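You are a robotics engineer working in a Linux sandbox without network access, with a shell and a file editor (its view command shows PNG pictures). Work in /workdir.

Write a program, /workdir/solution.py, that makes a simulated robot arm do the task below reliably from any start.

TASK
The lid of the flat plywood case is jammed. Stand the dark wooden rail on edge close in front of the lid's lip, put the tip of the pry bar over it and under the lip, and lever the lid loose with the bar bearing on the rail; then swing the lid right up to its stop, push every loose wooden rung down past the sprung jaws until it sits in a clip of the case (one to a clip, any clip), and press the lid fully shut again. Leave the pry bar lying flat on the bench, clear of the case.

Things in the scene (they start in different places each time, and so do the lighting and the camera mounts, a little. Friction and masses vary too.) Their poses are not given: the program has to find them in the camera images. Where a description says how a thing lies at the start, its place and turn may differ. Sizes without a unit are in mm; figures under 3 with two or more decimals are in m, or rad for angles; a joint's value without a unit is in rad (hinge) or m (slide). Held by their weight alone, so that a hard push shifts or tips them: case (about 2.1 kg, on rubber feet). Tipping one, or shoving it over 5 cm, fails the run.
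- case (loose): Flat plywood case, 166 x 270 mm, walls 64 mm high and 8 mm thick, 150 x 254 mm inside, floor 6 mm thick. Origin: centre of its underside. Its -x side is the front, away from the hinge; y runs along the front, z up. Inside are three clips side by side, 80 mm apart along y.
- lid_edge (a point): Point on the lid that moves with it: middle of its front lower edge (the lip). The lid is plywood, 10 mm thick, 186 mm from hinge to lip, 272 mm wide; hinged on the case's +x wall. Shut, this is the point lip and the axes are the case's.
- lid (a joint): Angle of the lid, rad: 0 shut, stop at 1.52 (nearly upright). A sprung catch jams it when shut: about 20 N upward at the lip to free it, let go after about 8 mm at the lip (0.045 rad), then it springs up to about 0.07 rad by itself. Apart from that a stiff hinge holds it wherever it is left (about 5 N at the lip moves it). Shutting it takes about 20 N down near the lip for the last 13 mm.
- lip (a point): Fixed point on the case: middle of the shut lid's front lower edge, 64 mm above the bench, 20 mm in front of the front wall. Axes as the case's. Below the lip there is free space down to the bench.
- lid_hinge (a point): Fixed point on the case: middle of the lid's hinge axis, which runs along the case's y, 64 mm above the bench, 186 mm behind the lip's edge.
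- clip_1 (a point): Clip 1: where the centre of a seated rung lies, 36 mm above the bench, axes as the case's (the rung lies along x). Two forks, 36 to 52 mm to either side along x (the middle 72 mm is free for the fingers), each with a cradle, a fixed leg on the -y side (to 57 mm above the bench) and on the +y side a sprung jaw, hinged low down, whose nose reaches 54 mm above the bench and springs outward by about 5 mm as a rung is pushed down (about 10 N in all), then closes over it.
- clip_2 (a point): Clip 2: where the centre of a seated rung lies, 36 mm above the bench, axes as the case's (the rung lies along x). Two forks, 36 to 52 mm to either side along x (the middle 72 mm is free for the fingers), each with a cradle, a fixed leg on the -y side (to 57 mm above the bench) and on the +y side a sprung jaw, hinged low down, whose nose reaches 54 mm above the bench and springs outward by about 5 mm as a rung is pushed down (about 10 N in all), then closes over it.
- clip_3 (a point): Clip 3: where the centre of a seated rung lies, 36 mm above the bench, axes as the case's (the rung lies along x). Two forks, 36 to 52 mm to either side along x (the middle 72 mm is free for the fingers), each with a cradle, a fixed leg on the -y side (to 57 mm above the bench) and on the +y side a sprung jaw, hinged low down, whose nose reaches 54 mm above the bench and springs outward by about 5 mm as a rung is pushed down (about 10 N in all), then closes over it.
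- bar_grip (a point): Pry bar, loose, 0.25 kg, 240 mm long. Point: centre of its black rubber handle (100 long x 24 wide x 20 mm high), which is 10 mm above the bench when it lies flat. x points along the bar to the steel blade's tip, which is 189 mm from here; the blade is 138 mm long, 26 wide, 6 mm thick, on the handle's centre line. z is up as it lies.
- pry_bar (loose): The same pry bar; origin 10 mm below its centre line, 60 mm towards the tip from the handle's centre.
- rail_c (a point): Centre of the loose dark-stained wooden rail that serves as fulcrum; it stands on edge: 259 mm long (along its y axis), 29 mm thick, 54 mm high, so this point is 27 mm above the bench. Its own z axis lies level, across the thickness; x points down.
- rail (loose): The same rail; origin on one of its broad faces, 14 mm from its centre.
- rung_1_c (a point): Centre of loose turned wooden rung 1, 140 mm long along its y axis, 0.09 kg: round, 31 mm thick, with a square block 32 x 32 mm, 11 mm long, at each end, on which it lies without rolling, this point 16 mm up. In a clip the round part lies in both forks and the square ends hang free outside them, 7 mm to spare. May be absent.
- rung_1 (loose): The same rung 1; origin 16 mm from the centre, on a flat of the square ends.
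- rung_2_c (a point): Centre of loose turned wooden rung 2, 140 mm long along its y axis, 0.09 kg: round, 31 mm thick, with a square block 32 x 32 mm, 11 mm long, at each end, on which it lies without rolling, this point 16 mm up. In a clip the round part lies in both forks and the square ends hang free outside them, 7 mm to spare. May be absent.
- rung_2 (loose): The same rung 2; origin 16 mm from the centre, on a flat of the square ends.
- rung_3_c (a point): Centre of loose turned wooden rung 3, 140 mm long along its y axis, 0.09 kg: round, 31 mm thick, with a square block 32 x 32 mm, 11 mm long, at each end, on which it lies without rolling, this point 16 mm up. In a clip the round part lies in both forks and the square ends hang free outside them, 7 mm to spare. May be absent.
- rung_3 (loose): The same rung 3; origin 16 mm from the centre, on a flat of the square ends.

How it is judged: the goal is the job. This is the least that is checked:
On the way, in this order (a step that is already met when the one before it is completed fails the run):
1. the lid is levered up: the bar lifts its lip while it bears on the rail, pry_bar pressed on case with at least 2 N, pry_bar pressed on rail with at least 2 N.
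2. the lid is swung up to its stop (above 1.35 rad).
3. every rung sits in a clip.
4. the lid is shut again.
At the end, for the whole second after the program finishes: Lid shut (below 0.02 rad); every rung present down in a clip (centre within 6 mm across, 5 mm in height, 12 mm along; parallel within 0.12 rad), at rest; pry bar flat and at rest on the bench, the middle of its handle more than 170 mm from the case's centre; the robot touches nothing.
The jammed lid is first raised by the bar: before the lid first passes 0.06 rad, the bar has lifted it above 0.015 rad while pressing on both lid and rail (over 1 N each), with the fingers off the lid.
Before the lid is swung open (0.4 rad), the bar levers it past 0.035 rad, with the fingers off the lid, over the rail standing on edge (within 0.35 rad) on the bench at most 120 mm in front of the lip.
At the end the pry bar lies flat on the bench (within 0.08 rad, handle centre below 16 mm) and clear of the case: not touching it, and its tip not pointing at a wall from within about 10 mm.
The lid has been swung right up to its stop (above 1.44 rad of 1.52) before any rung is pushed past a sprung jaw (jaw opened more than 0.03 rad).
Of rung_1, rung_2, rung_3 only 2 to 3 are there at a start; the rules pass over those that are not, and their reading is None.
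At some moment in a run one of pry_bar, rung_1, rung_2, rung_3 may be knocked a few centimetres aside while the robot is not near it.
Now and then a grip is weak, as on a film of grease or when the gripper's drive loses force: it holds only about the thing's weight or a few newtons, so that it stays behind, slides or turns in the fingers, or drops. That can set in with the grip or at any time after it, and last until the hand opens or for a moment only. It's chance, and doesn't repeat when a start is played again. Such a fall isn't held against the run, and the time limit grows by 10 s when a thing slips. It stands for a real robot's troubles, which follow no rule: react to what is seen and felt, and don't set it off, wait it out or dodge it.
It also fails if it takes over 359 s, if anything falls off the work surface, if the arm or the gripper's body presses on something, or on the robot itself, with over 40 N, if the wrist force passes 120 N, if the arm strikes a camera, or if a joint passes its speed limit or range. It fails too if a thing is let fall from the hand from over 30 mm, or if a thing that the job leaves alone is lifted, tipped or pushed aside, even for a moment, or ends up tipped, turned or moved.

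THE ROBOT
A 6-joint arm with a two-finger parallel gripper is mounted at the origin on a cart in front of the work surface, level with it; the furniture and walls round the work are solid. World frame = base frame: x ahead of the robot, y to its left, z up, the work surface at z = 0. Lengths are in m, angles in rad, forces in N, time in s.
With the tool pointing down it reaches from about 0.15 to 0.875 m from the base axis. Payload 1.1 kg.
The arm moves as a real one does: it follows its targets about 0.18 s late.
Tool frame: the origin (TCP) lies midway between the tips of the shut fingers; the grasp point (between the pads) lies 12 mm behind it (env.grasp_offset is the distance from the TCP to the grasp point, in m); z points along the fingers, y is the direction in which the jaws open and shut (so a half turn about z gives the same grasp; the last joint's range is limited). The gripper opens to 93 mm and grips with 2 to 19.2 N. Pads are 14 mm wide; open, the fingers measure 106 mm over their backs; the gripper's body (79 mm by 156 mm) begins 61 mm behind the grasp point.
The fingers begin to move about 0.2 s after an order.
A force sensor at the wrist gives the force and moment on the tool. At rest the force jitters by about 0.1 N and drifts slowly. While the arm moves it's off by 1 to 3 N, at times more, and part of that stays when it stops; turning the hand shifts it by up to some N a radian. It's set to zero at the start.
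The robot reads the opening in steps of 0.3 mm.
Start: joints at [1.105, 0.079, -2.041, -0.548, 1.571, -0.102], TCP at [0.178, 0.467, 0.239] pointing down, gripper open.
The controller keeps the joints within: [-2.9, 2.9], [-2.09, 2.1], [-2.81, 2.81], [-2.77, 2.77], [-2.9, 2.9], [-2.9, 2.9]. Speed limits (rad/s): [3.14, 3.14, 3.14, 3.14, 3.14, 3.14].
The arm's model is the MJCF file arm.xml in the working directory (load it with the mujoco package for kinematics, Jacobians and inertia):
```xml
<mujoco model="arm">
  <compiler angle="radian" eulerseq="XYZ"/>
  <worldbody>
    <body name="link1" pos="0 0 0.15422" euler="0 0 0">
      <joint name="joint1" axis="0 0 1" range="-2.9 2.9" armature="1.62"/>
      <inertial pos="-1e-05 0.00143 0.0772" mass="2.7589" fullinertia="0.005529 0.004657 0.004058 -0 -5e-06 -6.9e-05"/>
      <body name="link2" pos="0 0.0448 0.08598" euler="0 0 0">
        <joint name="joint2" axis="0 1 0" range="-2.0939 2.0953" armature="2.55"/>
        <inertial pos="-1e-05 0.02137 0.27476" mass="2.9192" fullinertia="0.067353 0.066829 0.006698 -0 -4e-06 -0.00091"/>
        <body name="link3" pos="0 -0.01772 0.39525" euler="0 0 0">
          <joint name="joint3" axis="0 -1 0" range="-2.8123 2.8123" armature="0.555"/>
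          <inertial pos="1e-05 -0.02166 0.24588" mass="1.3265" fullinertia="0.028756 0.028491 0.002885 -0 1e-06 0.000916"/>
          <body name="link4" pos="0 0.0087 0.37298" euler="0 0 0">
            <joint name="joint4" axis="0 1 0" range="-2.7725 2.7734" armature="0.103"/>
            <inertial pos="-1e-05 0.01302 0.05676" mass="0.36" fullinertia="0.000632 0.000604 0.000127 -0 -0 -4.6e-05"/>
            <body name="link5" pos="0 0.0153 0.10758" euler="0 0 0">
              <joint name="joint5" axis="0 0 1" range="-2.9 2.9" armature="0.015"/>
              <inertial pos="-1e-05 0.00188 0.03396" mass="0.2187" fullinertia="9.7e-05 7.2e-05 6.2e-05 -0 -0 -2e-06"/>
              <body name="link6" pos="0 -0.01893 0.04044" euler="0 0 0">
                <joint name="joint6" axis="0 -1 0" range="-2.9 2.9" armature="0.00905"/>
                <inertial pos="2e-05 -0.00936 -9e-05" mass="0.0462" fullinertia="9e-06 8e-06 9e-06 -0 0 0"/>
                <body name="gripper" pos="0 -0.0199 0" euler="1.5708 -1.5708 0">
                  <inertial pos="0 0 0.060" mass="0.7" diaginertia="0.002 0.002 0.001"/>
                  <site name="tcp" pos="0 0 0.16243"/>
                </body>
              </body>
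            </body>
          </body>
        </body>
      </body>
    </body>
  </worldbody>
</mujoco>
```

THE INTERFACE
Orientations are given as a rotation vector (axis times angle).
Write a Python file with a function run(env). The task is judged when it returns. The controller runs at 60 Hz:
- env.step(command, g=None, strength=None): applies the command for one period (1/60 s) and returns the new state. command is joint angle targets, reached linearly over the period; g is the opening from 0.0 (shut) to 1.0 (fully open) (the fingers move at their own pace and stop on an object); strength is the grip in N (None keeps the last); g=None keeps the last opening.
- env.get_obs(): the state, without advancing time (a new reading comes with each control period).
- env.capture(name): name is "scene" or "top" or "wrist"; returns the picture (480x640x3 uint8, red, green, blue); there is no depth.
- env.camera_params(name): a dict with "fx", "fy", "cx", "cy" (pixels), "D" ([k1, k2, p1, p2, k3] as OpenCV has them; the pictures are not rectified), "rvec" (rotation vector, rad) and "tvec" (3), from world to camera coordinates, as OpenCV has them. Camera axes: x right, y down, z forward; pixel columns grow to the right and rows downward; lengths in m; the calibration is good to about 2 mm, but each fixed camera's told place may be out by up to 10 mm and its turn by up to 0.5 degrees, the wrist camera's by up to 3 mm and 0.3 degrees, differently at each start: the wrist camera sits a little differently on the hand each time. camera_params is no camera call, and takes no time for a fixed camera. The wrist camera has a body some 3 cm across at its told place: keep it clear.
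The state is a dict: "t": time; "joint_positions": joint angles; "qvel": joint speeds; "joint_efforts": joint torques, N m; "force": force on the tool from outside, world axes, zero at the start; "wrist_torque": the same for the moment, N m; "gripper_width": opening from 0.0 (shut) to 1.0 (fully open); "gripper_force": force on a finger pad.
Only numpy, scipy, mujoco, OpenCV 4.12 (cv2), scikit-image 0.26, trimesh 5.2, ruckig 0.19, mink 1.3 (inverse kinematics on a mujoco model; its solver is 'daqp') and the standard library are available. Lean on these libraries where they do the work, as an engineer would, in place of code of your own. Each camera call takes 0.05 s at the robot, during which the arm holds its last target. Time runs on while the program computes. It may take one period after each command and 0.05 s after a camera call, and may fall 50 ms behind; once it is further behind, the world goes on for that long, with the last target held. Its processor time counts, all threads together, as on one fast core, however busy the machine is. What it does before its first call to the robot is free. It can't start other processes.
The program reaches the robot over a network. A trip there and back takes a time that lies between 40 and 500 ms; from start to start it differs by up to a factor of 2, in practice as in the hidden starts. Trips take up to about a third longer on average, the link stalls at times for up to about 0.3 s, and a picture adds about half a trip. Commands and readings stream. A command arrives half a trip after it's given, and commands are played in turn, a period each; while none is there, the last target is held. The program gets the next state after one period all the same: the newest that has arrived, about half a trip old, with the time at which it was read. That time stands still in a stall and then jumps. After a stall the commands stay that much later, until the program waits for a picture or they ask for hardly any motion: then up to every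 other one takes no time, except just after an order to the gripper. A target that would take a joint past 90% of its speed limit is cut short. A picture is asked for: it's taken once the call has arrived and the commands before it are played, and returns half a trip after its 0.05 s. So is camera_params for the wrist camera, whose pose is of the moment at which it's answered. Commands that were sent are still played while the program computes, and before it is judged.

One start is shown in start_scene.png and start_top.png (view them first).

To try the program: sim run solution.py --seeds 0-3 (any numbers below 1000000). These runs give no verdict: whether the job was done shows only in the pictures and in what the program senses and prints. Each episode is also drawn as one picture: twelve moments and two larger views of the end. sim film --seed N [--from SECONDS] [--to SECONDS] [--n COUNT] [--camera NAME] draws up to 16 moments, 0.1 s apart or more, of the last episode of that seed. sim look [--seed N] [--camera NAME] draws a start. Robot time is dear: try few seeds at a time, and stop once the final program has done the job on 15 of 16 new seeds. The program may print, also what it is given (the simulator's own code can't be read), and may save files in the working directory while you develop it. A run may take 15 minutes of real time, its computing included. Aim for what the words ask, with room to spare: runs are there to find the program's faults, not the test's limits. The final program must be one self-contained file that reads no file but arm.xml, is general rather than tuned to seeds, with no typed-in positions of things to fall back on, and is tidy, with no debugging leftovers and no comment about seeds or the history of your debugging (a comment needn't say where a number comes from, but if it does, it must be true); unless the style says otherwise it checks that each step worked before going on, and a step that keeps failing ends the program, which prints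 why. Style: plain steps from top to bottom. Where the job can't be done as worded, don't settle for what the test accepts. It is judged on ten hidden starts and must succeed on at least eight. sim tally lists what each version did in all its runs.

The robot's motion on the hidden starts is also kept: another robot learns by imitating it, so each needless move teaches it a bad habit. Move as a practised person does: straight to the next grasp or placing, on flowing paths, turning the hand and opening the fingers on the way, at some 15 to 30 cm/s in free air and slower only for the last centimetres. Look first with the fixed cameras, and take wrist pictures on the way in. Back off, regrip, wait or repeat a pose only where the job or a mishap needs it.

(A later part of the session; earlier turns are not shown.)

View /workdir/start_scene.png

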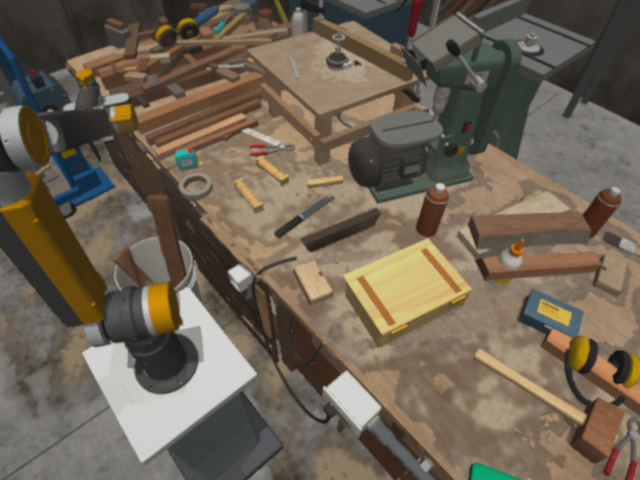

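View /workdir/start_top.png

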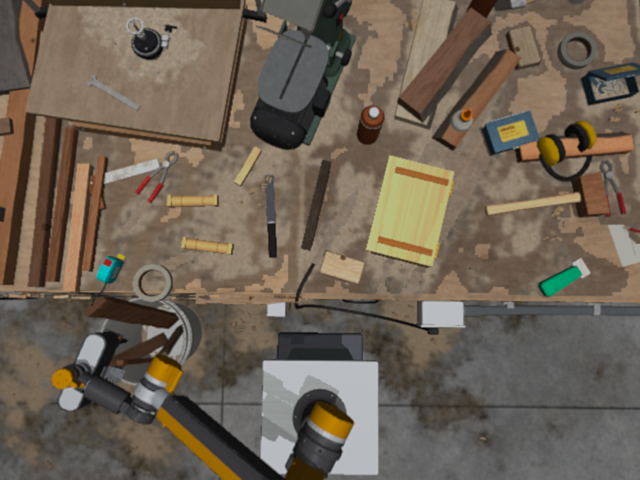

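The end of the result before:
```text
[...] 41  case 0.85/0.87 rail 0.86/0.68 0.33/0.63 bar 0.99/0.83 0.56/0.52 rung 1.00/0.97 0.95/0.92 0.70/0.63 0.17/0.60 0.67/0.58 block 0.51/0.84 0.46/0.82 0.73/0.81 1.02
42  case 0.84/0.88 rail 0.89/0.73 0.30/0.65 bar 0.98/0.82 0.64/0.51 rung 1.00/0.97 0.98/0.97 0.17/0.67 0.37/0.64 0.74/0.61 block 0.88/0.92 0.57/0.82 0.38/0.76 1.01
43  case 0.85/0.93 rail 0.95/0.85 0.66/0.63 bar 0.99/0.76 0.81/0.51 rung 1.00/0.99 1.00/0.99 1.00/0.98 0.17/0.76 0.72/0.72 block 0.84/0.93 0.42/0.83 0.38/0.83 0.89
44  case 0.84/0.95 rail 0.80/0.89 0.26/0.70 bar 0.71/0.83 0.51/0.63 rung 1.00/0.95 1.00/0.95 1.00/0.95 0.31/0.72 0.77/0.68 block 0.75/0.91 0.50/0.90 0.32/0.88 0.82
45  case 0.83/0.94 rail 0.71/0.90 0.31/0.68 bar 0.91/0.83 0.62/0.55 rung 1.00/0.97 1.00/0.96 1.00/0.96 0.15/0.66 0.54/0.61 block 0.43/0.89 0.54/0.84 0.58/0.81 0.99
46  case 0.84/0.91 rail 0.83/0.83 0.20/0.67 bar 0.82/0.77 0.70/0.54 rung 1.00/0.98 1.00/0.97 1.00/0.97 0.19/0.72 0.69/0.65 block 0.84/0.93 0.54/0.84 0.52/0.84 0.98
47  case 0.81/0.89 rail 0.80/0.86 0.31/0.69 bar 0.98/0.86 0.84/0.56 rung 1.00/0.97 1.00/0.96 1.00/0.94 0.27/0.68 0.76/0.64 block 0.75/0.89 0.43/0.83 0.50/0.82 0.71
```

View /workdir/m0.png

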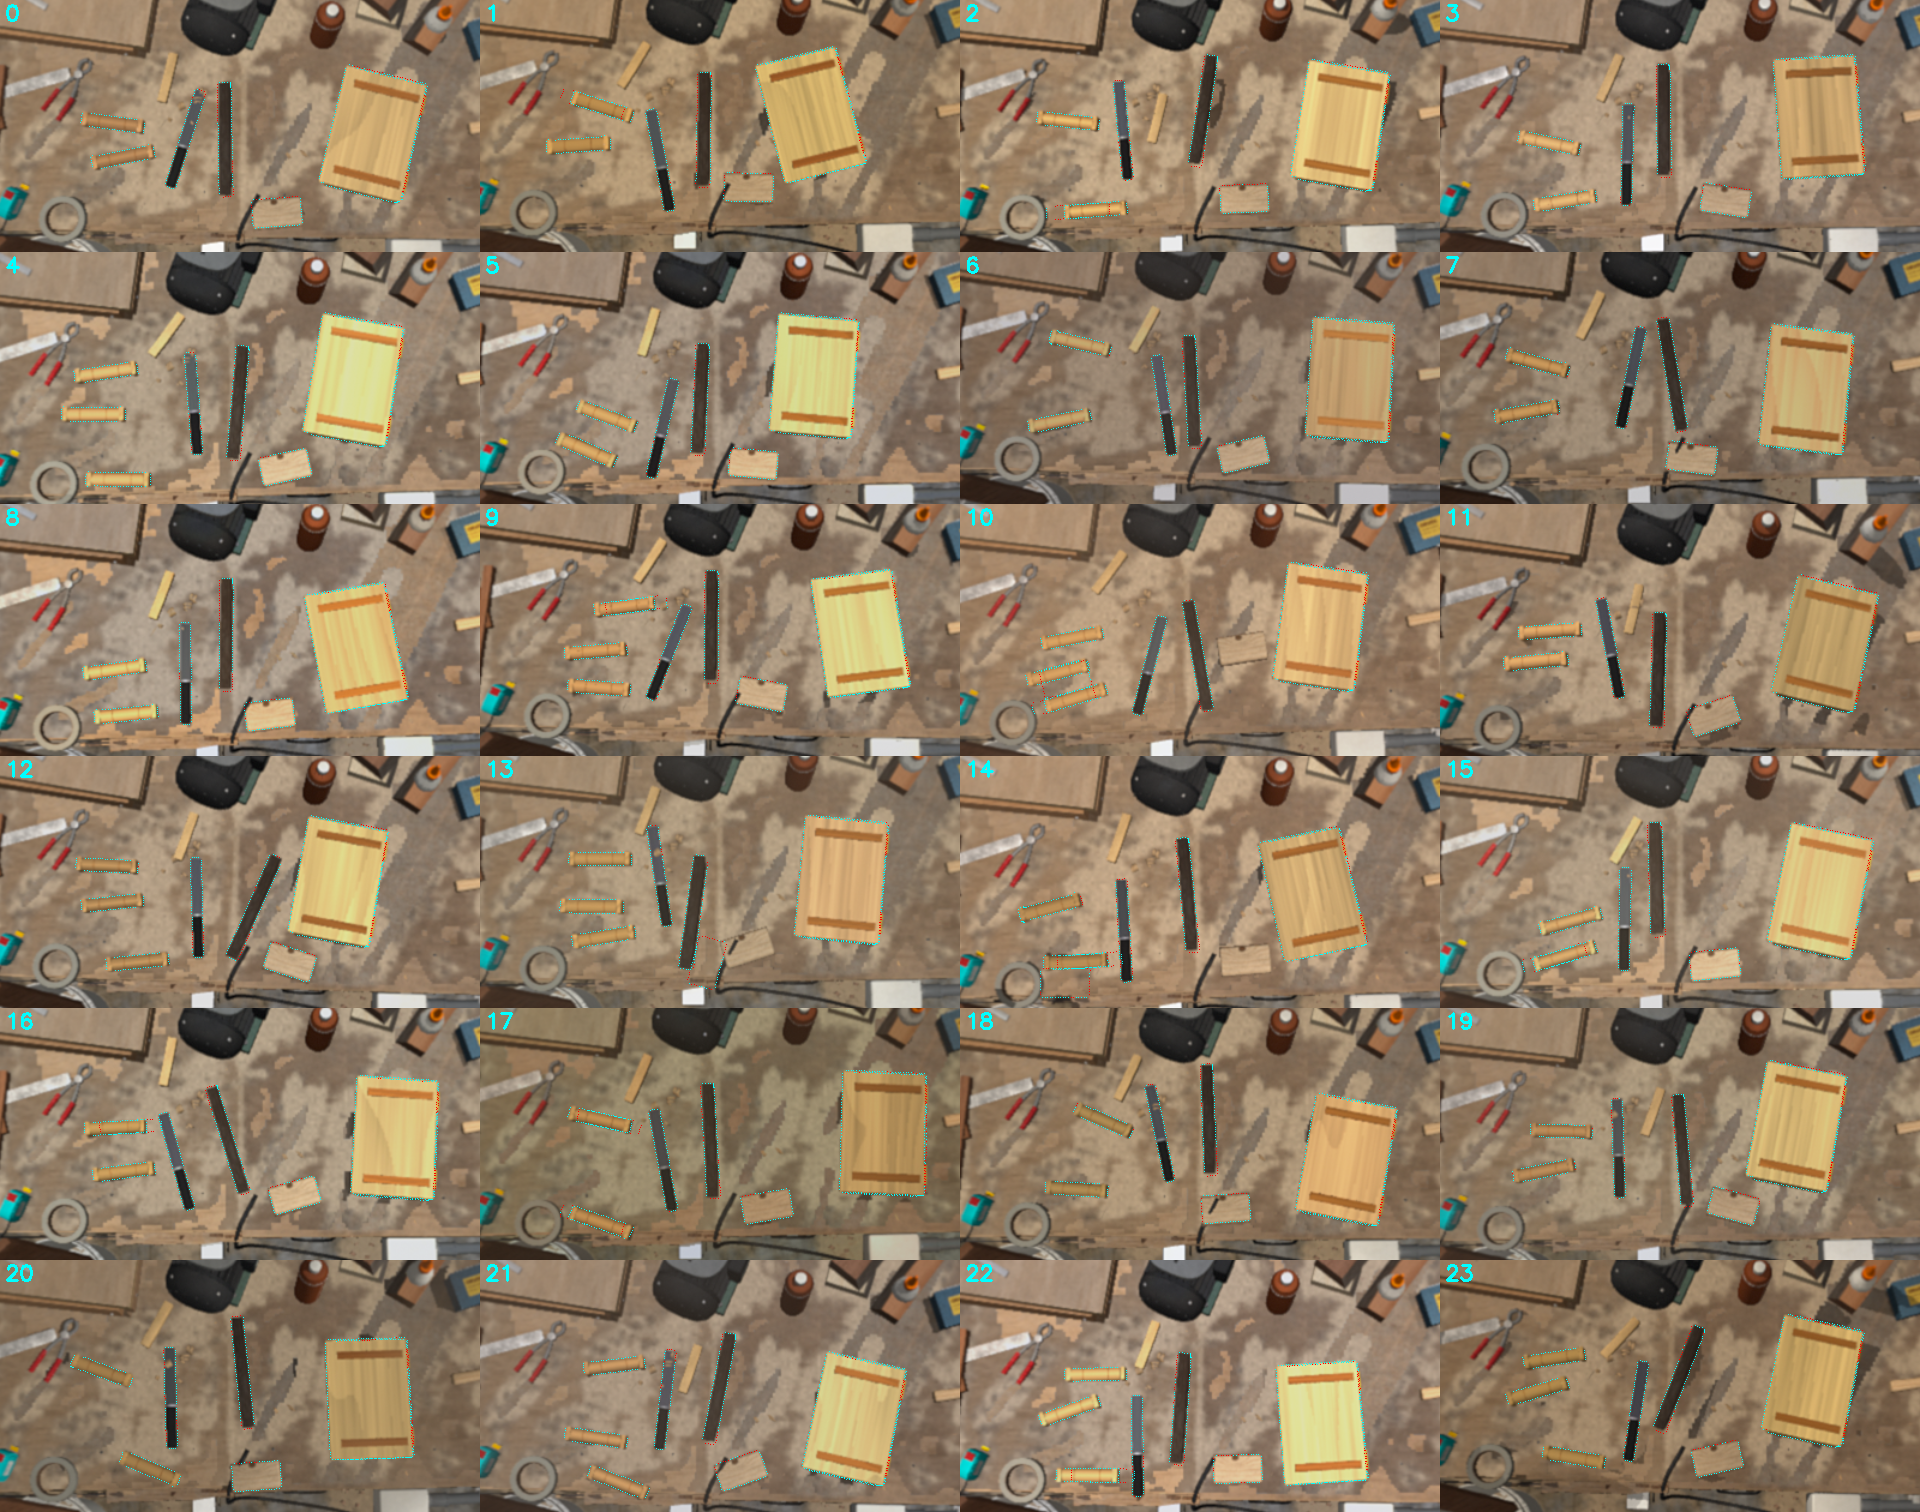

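```bash
cd /workdir; cat > dev/e1_body.py <<'E'
CAM={}
def fingers(o):
    p,R=fk(o['joint_positions']); w=o['gripper_width']*.093/2
    parts=[np.vstack([box((-.009,.009),(s*(w-.003),s*(w+.009)),(.003,)),box((-.016,.016),(s*(w-.003),s*(w+.028)),(-.062,))]) for s in (-1,1)]
    parts.append(box((-.02,.02),(-.08,.08),(-.056,-.075)))
    return [v@R.T+p for v in parts]
def wrist(a):
    a.hold(.35); a.pic('wrist'); n,im,c,o=a.pics[-1]; return View(im,c,hidden=fingers(o))
def refine(v,shape,p,r=.03):
    g,sc=search(v,shape,p[:2]-r,p[:2]+r,p[2]+np.arange(-.08,.081,.02),1,.002)[0]
    q,s=fit(v,placed(shape),g,.005); print('refine',p,q,sc,s); return q
def at(pose,x,y,z,yaw=0,pitch=0): return np.r_[world(pose,[x,y,z]),pose[2]+yaw,pitch,0]
def say(a,t): print('%.1f'%a.obs['t'],t,'F',a.obs['force'].round(1),'T',a.obs['wrist_torque'].round(3),'w %.1f'%(a.obs['gripper_width']*93),'gf %.1f'%a.obs['gripper_force'],'err',((fk(a.obs['joint_positions'])[0]-a.pose[:3])*1e3).round(1))
def run(env):
    a=Arm(env)
    try: go(a)
    finally: a.save('e1')
def go(a):
    a.pic('top'); v=View(*a.pics[-1][1:3]); a.pic('scene'); a.pic('wrist')
    lo,hi=(0.32,-0.42),(0.78,0.52); H=np.arange(-np.pi/2,np.pi/2,.07); F=np.arange(-np.pi,np.pi,.06)
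    case=fit(v,placed(case_shape(0)),search(v,case_shape(0)[1:],lo,hi,np.arange(-2.3,-.8,.04),1)[0][0])[0]
    rail=fit(v,placed(RAIL),search(v,RAIL,lo,hi,H,1)[0][0])[0]
    bar=fit(v,placed(BAR),search(v,BAR,lo,hi,F,1)[0][0])[0]
    rungs=[fit(v,placed(RUNG),p)[0] for p,s in search(v,RUNG,lo,hi,H+np.pi/2,3) if s>.86]
    a.move(at(rail,0,0,.17),g=.6); r2=refine(wrist(a),RAIL,rail); b=np.r_[r2[:2]-rail[:2],0]; rail=r2; case+=b; bar+=b
    a.move(at(rail,0,0,.034)); a.hold(.2); say(a,'pre'); a.hold(1,0,19.2); say(a,'rail')
    a.move(at(rail,0,0,.10)); D=.047; S=.02
    a.move(at(case,-.103-D,S,.10,np.pi/2)); v=wrist(a); say(a,'held'); c2,s=fit(v,placed(case_shape(0)),case); print(case,c2,s); case=c2
    a.move(at(case,-.103-D,S,.034,np.pi/2),.1); a.hold(.3); say(a,'down'); a.hold(.6,.43); v=wrist(a); print(fit(v,placed(case_shape(0)),case))
    a.move(at(case,-.103-D,S,.12,np.pi/2)); a.move(at(bar,.07,0,.16),g=.55); bar=refine(wrist(a),BAR,bar)
    G=.03
    a.move(at(bar,G,0,.003)); a.hold(.2); say(a,'pre'); a.hold(1,0,19.2); say(a,'bar'); wrist(a)
    a.move(at(bar,G,0,.10)); wrist(a); say(a,'bar up')
    L=.189-G; xf=-.103-D-.0145; A=D+.0145+.014
    def lever(th,back=0,up=0):
        c,s=np.cos(th),np.sin(th); u=A-L-back; w=-.004
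        return at(case,xf+u*c-w*s,S,.054+u*s+w*c+up+(max(-s,0)*.029),0,-th)
    a.move(lever(-.1,.028,.04)); a.move(lever(-.1,.028,.002),.1); say(a,'over'); a.move(lever(-.1,0,.002),.05); say(a,'in'); a.move(lever(0),.03); wrist(a); say(a,'level')
    for i,th in enumerate(np.linspace(0,.28,240)):
        a.step(lever(th))
        if i%10==0: say(a,'%.3f'%th)
    wrist(a); say(a,'end'); a.pic('scene')
    for th in np.linspace(.28,0,60): a.step(lever(th))
    a.move(lever(0,.03,.003),.1); a.move(lever(0,.04,.05)); wrist(a); a.move(at(bar,G,0,.10)); a.move(at(bar,G,0,.004),.1); a.hold(.3); say(a,'put'); a.hold(.6,.5)
    a.move(at(bar,G,0,.12)); T=.9
    def lid(ang,r,n,t): 
        p=lid_points(ang,[-r,0,n]); return at(case,p[0],0,p[2],np.pi,t)
    a.move(at(case,-.14,0,.13,np.pi,T),g=0); wrist(a); a.move(at(case,-.115,0,.075,np.pi,T),.1); say(a,'near'); a.move(at(case,-.093,0,.058,np.pi,T),.05); wrist(a); say(a,'under')
    a.move(lid(.07,.174,-.010,T),.05)
    for i,u in enumerate(np.linspace(0,1,300)):
        ang=.07+u*1.45; a.step(lid(ang,.174,-.010+.005*u,T))
        if i%15==0: say(a,'%.3f'%ang)
    a.hold(.4); say(a,'top'); a.pic('scene'); a.pic('top')
    a.move(at(case,-.03,0,.20,np.pi,0),g=.6); wrist(a); a.move(at(case,0,0,.13,np.pi,0)); wrist(a)
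    a.move(at(case,0,.08,.10,np.pi,0)); wrist(a); a.move(at(case,-.25,0,.15,np.pi,0)); a.pic('top'); a.pic('scene')
E
cat dev/core0.py dev/vis.py dev/e1_body.py > dev/e1.py; sim run dev/e1.py --seeds 0
```

```text
seed 0: ran (57.95 s, 1.1 s of it while the program computed)
  peaks (forces smoothed over 0.04 s; joint_speed as a share of its limit): {'wrist_N': 21.15, 'joint_speed': 0.49}
  printed:
    refine [0.5501 0.1005 0.0225] [0.5794 0.0997 0.0071] 0.70325553 0.8289473684210527
    6.9 pre F [ 0.8 -0.9  0.3] T [-0.028 -0.032 -0.006] w 55.9 gf 0.0 err [-3.1 -0.2  6.3]
    7.9 rail F [-0.5 -0.7  3.6] T [-0.041  0.218 -0.01 ] w 28.0 gf 19.2 err [0.4 0.1 0.5]
    9.9 held F [ 0.8 -0.9 -2.1] T [-0.074 -0.11  -0.012] w 28.0 gf 19.2 err [-0.5  1.6  0.1]
    [ 0.5871 -0.2449 -1.8205] [ 0.5871 -0.2449 -1.8205] 0.0
    11.7 down F [ 1.2 -1.2  0.5] T [ 0.006  0.085 -0.011] w 28.0 gf 19.2 err [ 0.3 -0.1  1.4]
    (array([ 0.5871, -0.2449, -1.8205]), np.float64(0.0))
    refine [ 0.5181  0.2137 -0.2925] [ 0.5105  0.2052 -0.289 ] 0.47211978 0.7777777777777778
    17.4 pre F [ 0.5 -1.  -1. ] T [-0.039 -0.03  -0.006] w 51.1 gf 0.0 err [ 4.  -0.3 13.4]
    18.4 bar F [ 0.3 -2.6  3.4] T [-0.37   0.069  0.023] w 25.6 gf 19.2 err [ 0.5 -0.1  0.5]
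    20.1 bar up F [ 1.  -0.8 -3.1] T [-0.058 -0.101 -0.008] w 25.6 gf 19.2 err [-1.9  0.1 -5.3]
    23.0 over F [-1.3 -1.5 -3. ] T [-0.226  0.054 -0.015] w 25.6 gf 19.2 err [ 1.2  0.1 24. ]
    23.8 in F [ 0.3 -1.8 -3.2] T [-0.252  0.054 -0.016] w 25.6 gf 19.2 err [ 1.8  8.2 -0.3]
    24.8 level F [-0.8 -1.5 -2.9] T [-0.136  0.041 -0.017] w 25.6 gf 19.2 err [0.  0.2 0.3]
    25.3 0.000 F [-0.5 -1.7 -2.8] T [-0.141  0.034 -0.019] w 25.6 gf 19.2 err [ 0.  -0.1  0.1]
    25.4 0.012 F [-0.4 -1.6 -3. ] T [-0.145  0.041 -0.018] w 25.6 gf 19.2 err [0. 0. 1.]
    25.6 0.023 F [-0.3 -2.  -2.9] T [-0.138  0.036 -0.016] w 25.6 gf 19.2 err [ 0.1 -0.   1.8]
    25.8 0.035 F [-0.4 -1.5 -2.5] T [-0.134  0.029 -0.015] w 25.6 gf 19.2 err [0.  0.1 1.9]
    25.9 0.047 F [-0.2 -1.9 -2.8] T [-0.122  0.024 -0.012] w 25.6 gf 19.2 err [0.  0.2 1.9]
    26.1 0.059 F [-0.  -2.  -2.4] T [-0.111  0.02  -0.018] w 25.6 gf 19.2 err [0.  0.2 1.9]
    26.3 0.070 F [-0.6 -1.8 -2.9] T [-0.099  0.023 -0.023] w 25.6 gf 19.2 err [0.1 0.2 1.9]
    26.4 0.082 F [-0.3 -2.  -2.8] T [-0.095  0.022 -0.018] w 25.6 gf 19.2 err [0.1 0.2 1.9]
    26.6 0.094 F [-0.4 -1.8 -2.6] T [-0.078  0.025 -0.021] w 25.6 gf 19.2 err [0.1 0.3 1.9]
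    26.8 0.105 F [-0.4 -1.9 -3. ] T [-0.072  0.008 -0.018] w 25.6 gf 19.2 err [0.1 0.3 1.9]
    26.9 0.117 F [-0.4 -1.7 -2.9] T [-0.059  0.018 -0.019] w 25.6 gf 19.2 err [0.1 0.3 2. ]
    26.9 0.129 F [-0.4 -1.7 -2.9] T [-0.059  0.018 -0.019] w 25.6 gf 19.2 err [0.1 0.5 3. ]
    27.3 0.141 F [-0.  -1.6 -2.8] T [-0.028 -0.006 -0.011] w 25.6 gf 19.2 err [0.1 0.5 2.4]
    27.4 0.152 F [-0.3 -1.6 -2.6] T [-0.037 -0.001 -0.024] w 25.6 gf 19.2 err [0.2 0.4 3. ]
    27.6 0.164 F [-0.4 -1.6 -2.5] T [-0.016  0.008 -0.016] w 25.6 gf 19.2 err [0.1 0.6 3. ]
    27.8 0.176 F [-0.5 -1.7 -2.8] T [-0.012  0.003 -0.013] w 25.6 gf 19.2 err [0.1 0.6 3. ]
    27.9 0.187 F [-0.6 -2.  -2.7] T [ 0.015  0.002 -0.013] w 25.6 gf 19.2 err [0.2 0.7 3. ]
    28.1 0.199 F [-0.3 -1.7 -2.7] T [ 0.019 -0.007 -0.015] w 25.6 gf 19.2 err [0.2 0.7 3. ]
    28.3 0.211 F [-0.6 -1.7 -2.8] T [ 0.025 -0.005 -0.019] w 25.6 gf 19.2 err [0.2 0.7 2.9]
    28.4 0.223 F [-0.5 -1.8 -2.6] T [ 0.035 -0.013 -0.011] w 25.6 gf 19.2 err [0.2 0.7 2.9]
    28.6 0.234 F [-0.2 -1.7 -3. ] T [ 0.052 -0.022 -0.013] w 25.6 gf 19.2 err [0.2 0.8 2.9]
    28.8 0.246 F [-0.5 -1.3 -2.6] T [ 0.076 -0.02  -0.017] w 25.6 gf 19.2 err [0.2 0.8 2.9]
    28.9 0.258 F [-0.1 -1.6 -2.3] T [ 0.067 -0.022 -0.017] w 25.6 gf 19.2 err [0.2 0.8 2.9]
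    29.1 0.269 F [-0.3 -1.8 -2.4] T [ 0.087 -0.029 -0.022] w 25.6 gf 19.2 err [0.2 0.9 2.9]
    29.6 end F [-4.1 -0.2  5.9] T [0.06  0.759 0.022] w 25.6 gf 19.3 err [1.1 0.5 2.7]
    36.8 put F [ 0.7 -0.9 -2.4] T [-0.068 -0.027 -0.006] w 25.6 gf 19.2 err [-0.1 -0.   0.6]
    41.8 near F [-0.6 -0.5 -0.4] T [ 0.385 -0.097  0.003] w 0.6 gf 0.0 err [ 1.5  6.7 14.9]
    43.0 under F [-2.5 14.1 11.6] T [ 0.158  0.568 -0.8  ] w 0.6 gf 6.5 err [3.9 4.3 4.2]
    43.9 0.070 F [ 0.1 14.1  9.4] T [ 0.483  0.199 -0.421] w 0.6 gf 7.0 err [ 4.2  5.8 -3.9]
    44.1 0.143 F [ 5.1  5.5 -3.1] T [ 1.366 -0.761  0.535] w 0.6 gf 3.5 err [  1.5   4.1 -15.9]
    44.4 0.215 F [ 4.   4.8 -5.9] T [ 1.572 -0.799  0.52 ] w 0.6 gf 3.0 err [  0.4   4.8 -24.9]
    44.6 0.288 F [ 4.4  4.4 -4.6] T [ 1.492 -0.711  0.433] w 0.6 gf 2.8 err [  0.9   6.3 -25.2]
    44.9 0.361 F [ 3.7  5.2 -4.6] T [ 1.446 -0.674  0.391] w 0.6 gf 2.6 err [  1.3   7.9 -25. ]
    45.1 0.434 F [ 3.   4.7 -4.2] T [ 1.437 -0.615  0.319] w 0.6 gf 2.6 err [  1.8   9.5 -24.9]
    45.4 0.506 F [ 3.   5.4 -3.4] T [ 1.406 -0.543  0.241] w 0.6 gf 2.7 err [  2.2  11.  -23.8]
    45.6 0.579 F [ 2.5  6.3 -3.3] T [ 1.385 -0.479  0.162] w 0.6 gf 2.9 err [  2.7  12.6 -23. ]
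    45.9 0.652 F [ 2.3  6.9 -2.1] T [ 1.37  -0.377  0.04 ] w 0.6 gf 3.2 err [  3.2  14.1 -22.1]
    46.1 0.725 F [ 0.6  7.9 -1.1] T [ 1.326 -0.244 -0.124] w 0.6 gf 3.6 err [  3.7  15.6 -21. ]
    46.4 0.797 F [-0.3  9.  -0.5] T [ 1.286 -0.084 -0.313] w 0.6 gf 4.2 err [  4.2  17.1 -19.8]
    46.6 0.870 F [-0.7 10.3  2.3] T [ 1.216  0.092 -0.511] w 0.6 gf 4.9 err [  4.7  18.5 -18.3]
    46.9 0.943 F [-0.4 10.3  2.1] T [ 1.078  0.049 -0.418] w 0.6 gf 4.7 err [  5.1  19.3 -16.7]
    47.1 1.016 F [-1.6 10.8  4.1] T [ 0.965  0.185 -0.548] w 0.6 gf 5.3 err [  5.6  20.2 -14.9]
    47.4 1.088 F [-2.3 11.3  5. ] T [ 0.807  0.368 -0.718] w 0.6 gf 5.9 err [  6.1  20.9 -12.8]
    47.6 1.161 F [-3.7 11.5  6.9] T [ 0.609  0.561 -0.913] w 0.6 gf 6.6 err [  6.5  21.5 -10.5]
    47.9 1.234 F [-5.  12.2  9.2] T [ 0.367  0.83  -1.166] w 0.6 gf 7.3 err [ 6.9 21.8 -8. ]
    48.1 1.307 F [-7.3 12.4 10.6] T [ 0.094  1.096 -1.42 ] w 0.6 gf 7.8 err [ 7.2 22.3 -5.5]
    48.4 1.379 F [-8.3 12.4 13. ] T [-0.185  1.299 -1.606] w 0.6 gf 8.1 err [ 7.2 21.6 -2.6]
    48.6 1.452 F [-9.5 10.7 14.5] T [-0.478  1.443 -1.709] w 0.6 gf 8.1 err [ 7.2 21.2  0.2]
    49.2 top F [-6.3  6.8 12.5] T [-0.764  0.982 -1.03 ] w 0.6 gf 6.0 err [2.  1.2 7.1]
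seed 0 drawn, picture: /workdir/pics/film_4_0.png
1 run
```

View /workdir/pics/film_4_0.png

```bash
cd /workdir; cat > dev/show.py <<'E'
import pickle,cv2,numpy as np,sys
d=pickle.load(open('data/%s.pkl'%sys.argv[1],'rb'));P=d['pics'][int(sys.argv[2]):][:12]; ims=[p[1][...,::-1].copy() for p in P]
for i,(m,p) in enumerate(zip(ims,P)): cv2.putText(m,'%d t=%.1f'%(i+int(sys.argv[2]),p[3]['t']),(5,20),0,.7,(255,255,0),2)
while len(ims)%3: ims.append(ims[0]*0)
cv2.imwrite('m.png',np.vstack([np.hstack(ims[i:i+3]) for i in range(0,len(ims),3)]))
E
python dev/show.py e1 3
```

View /workdir/m.png

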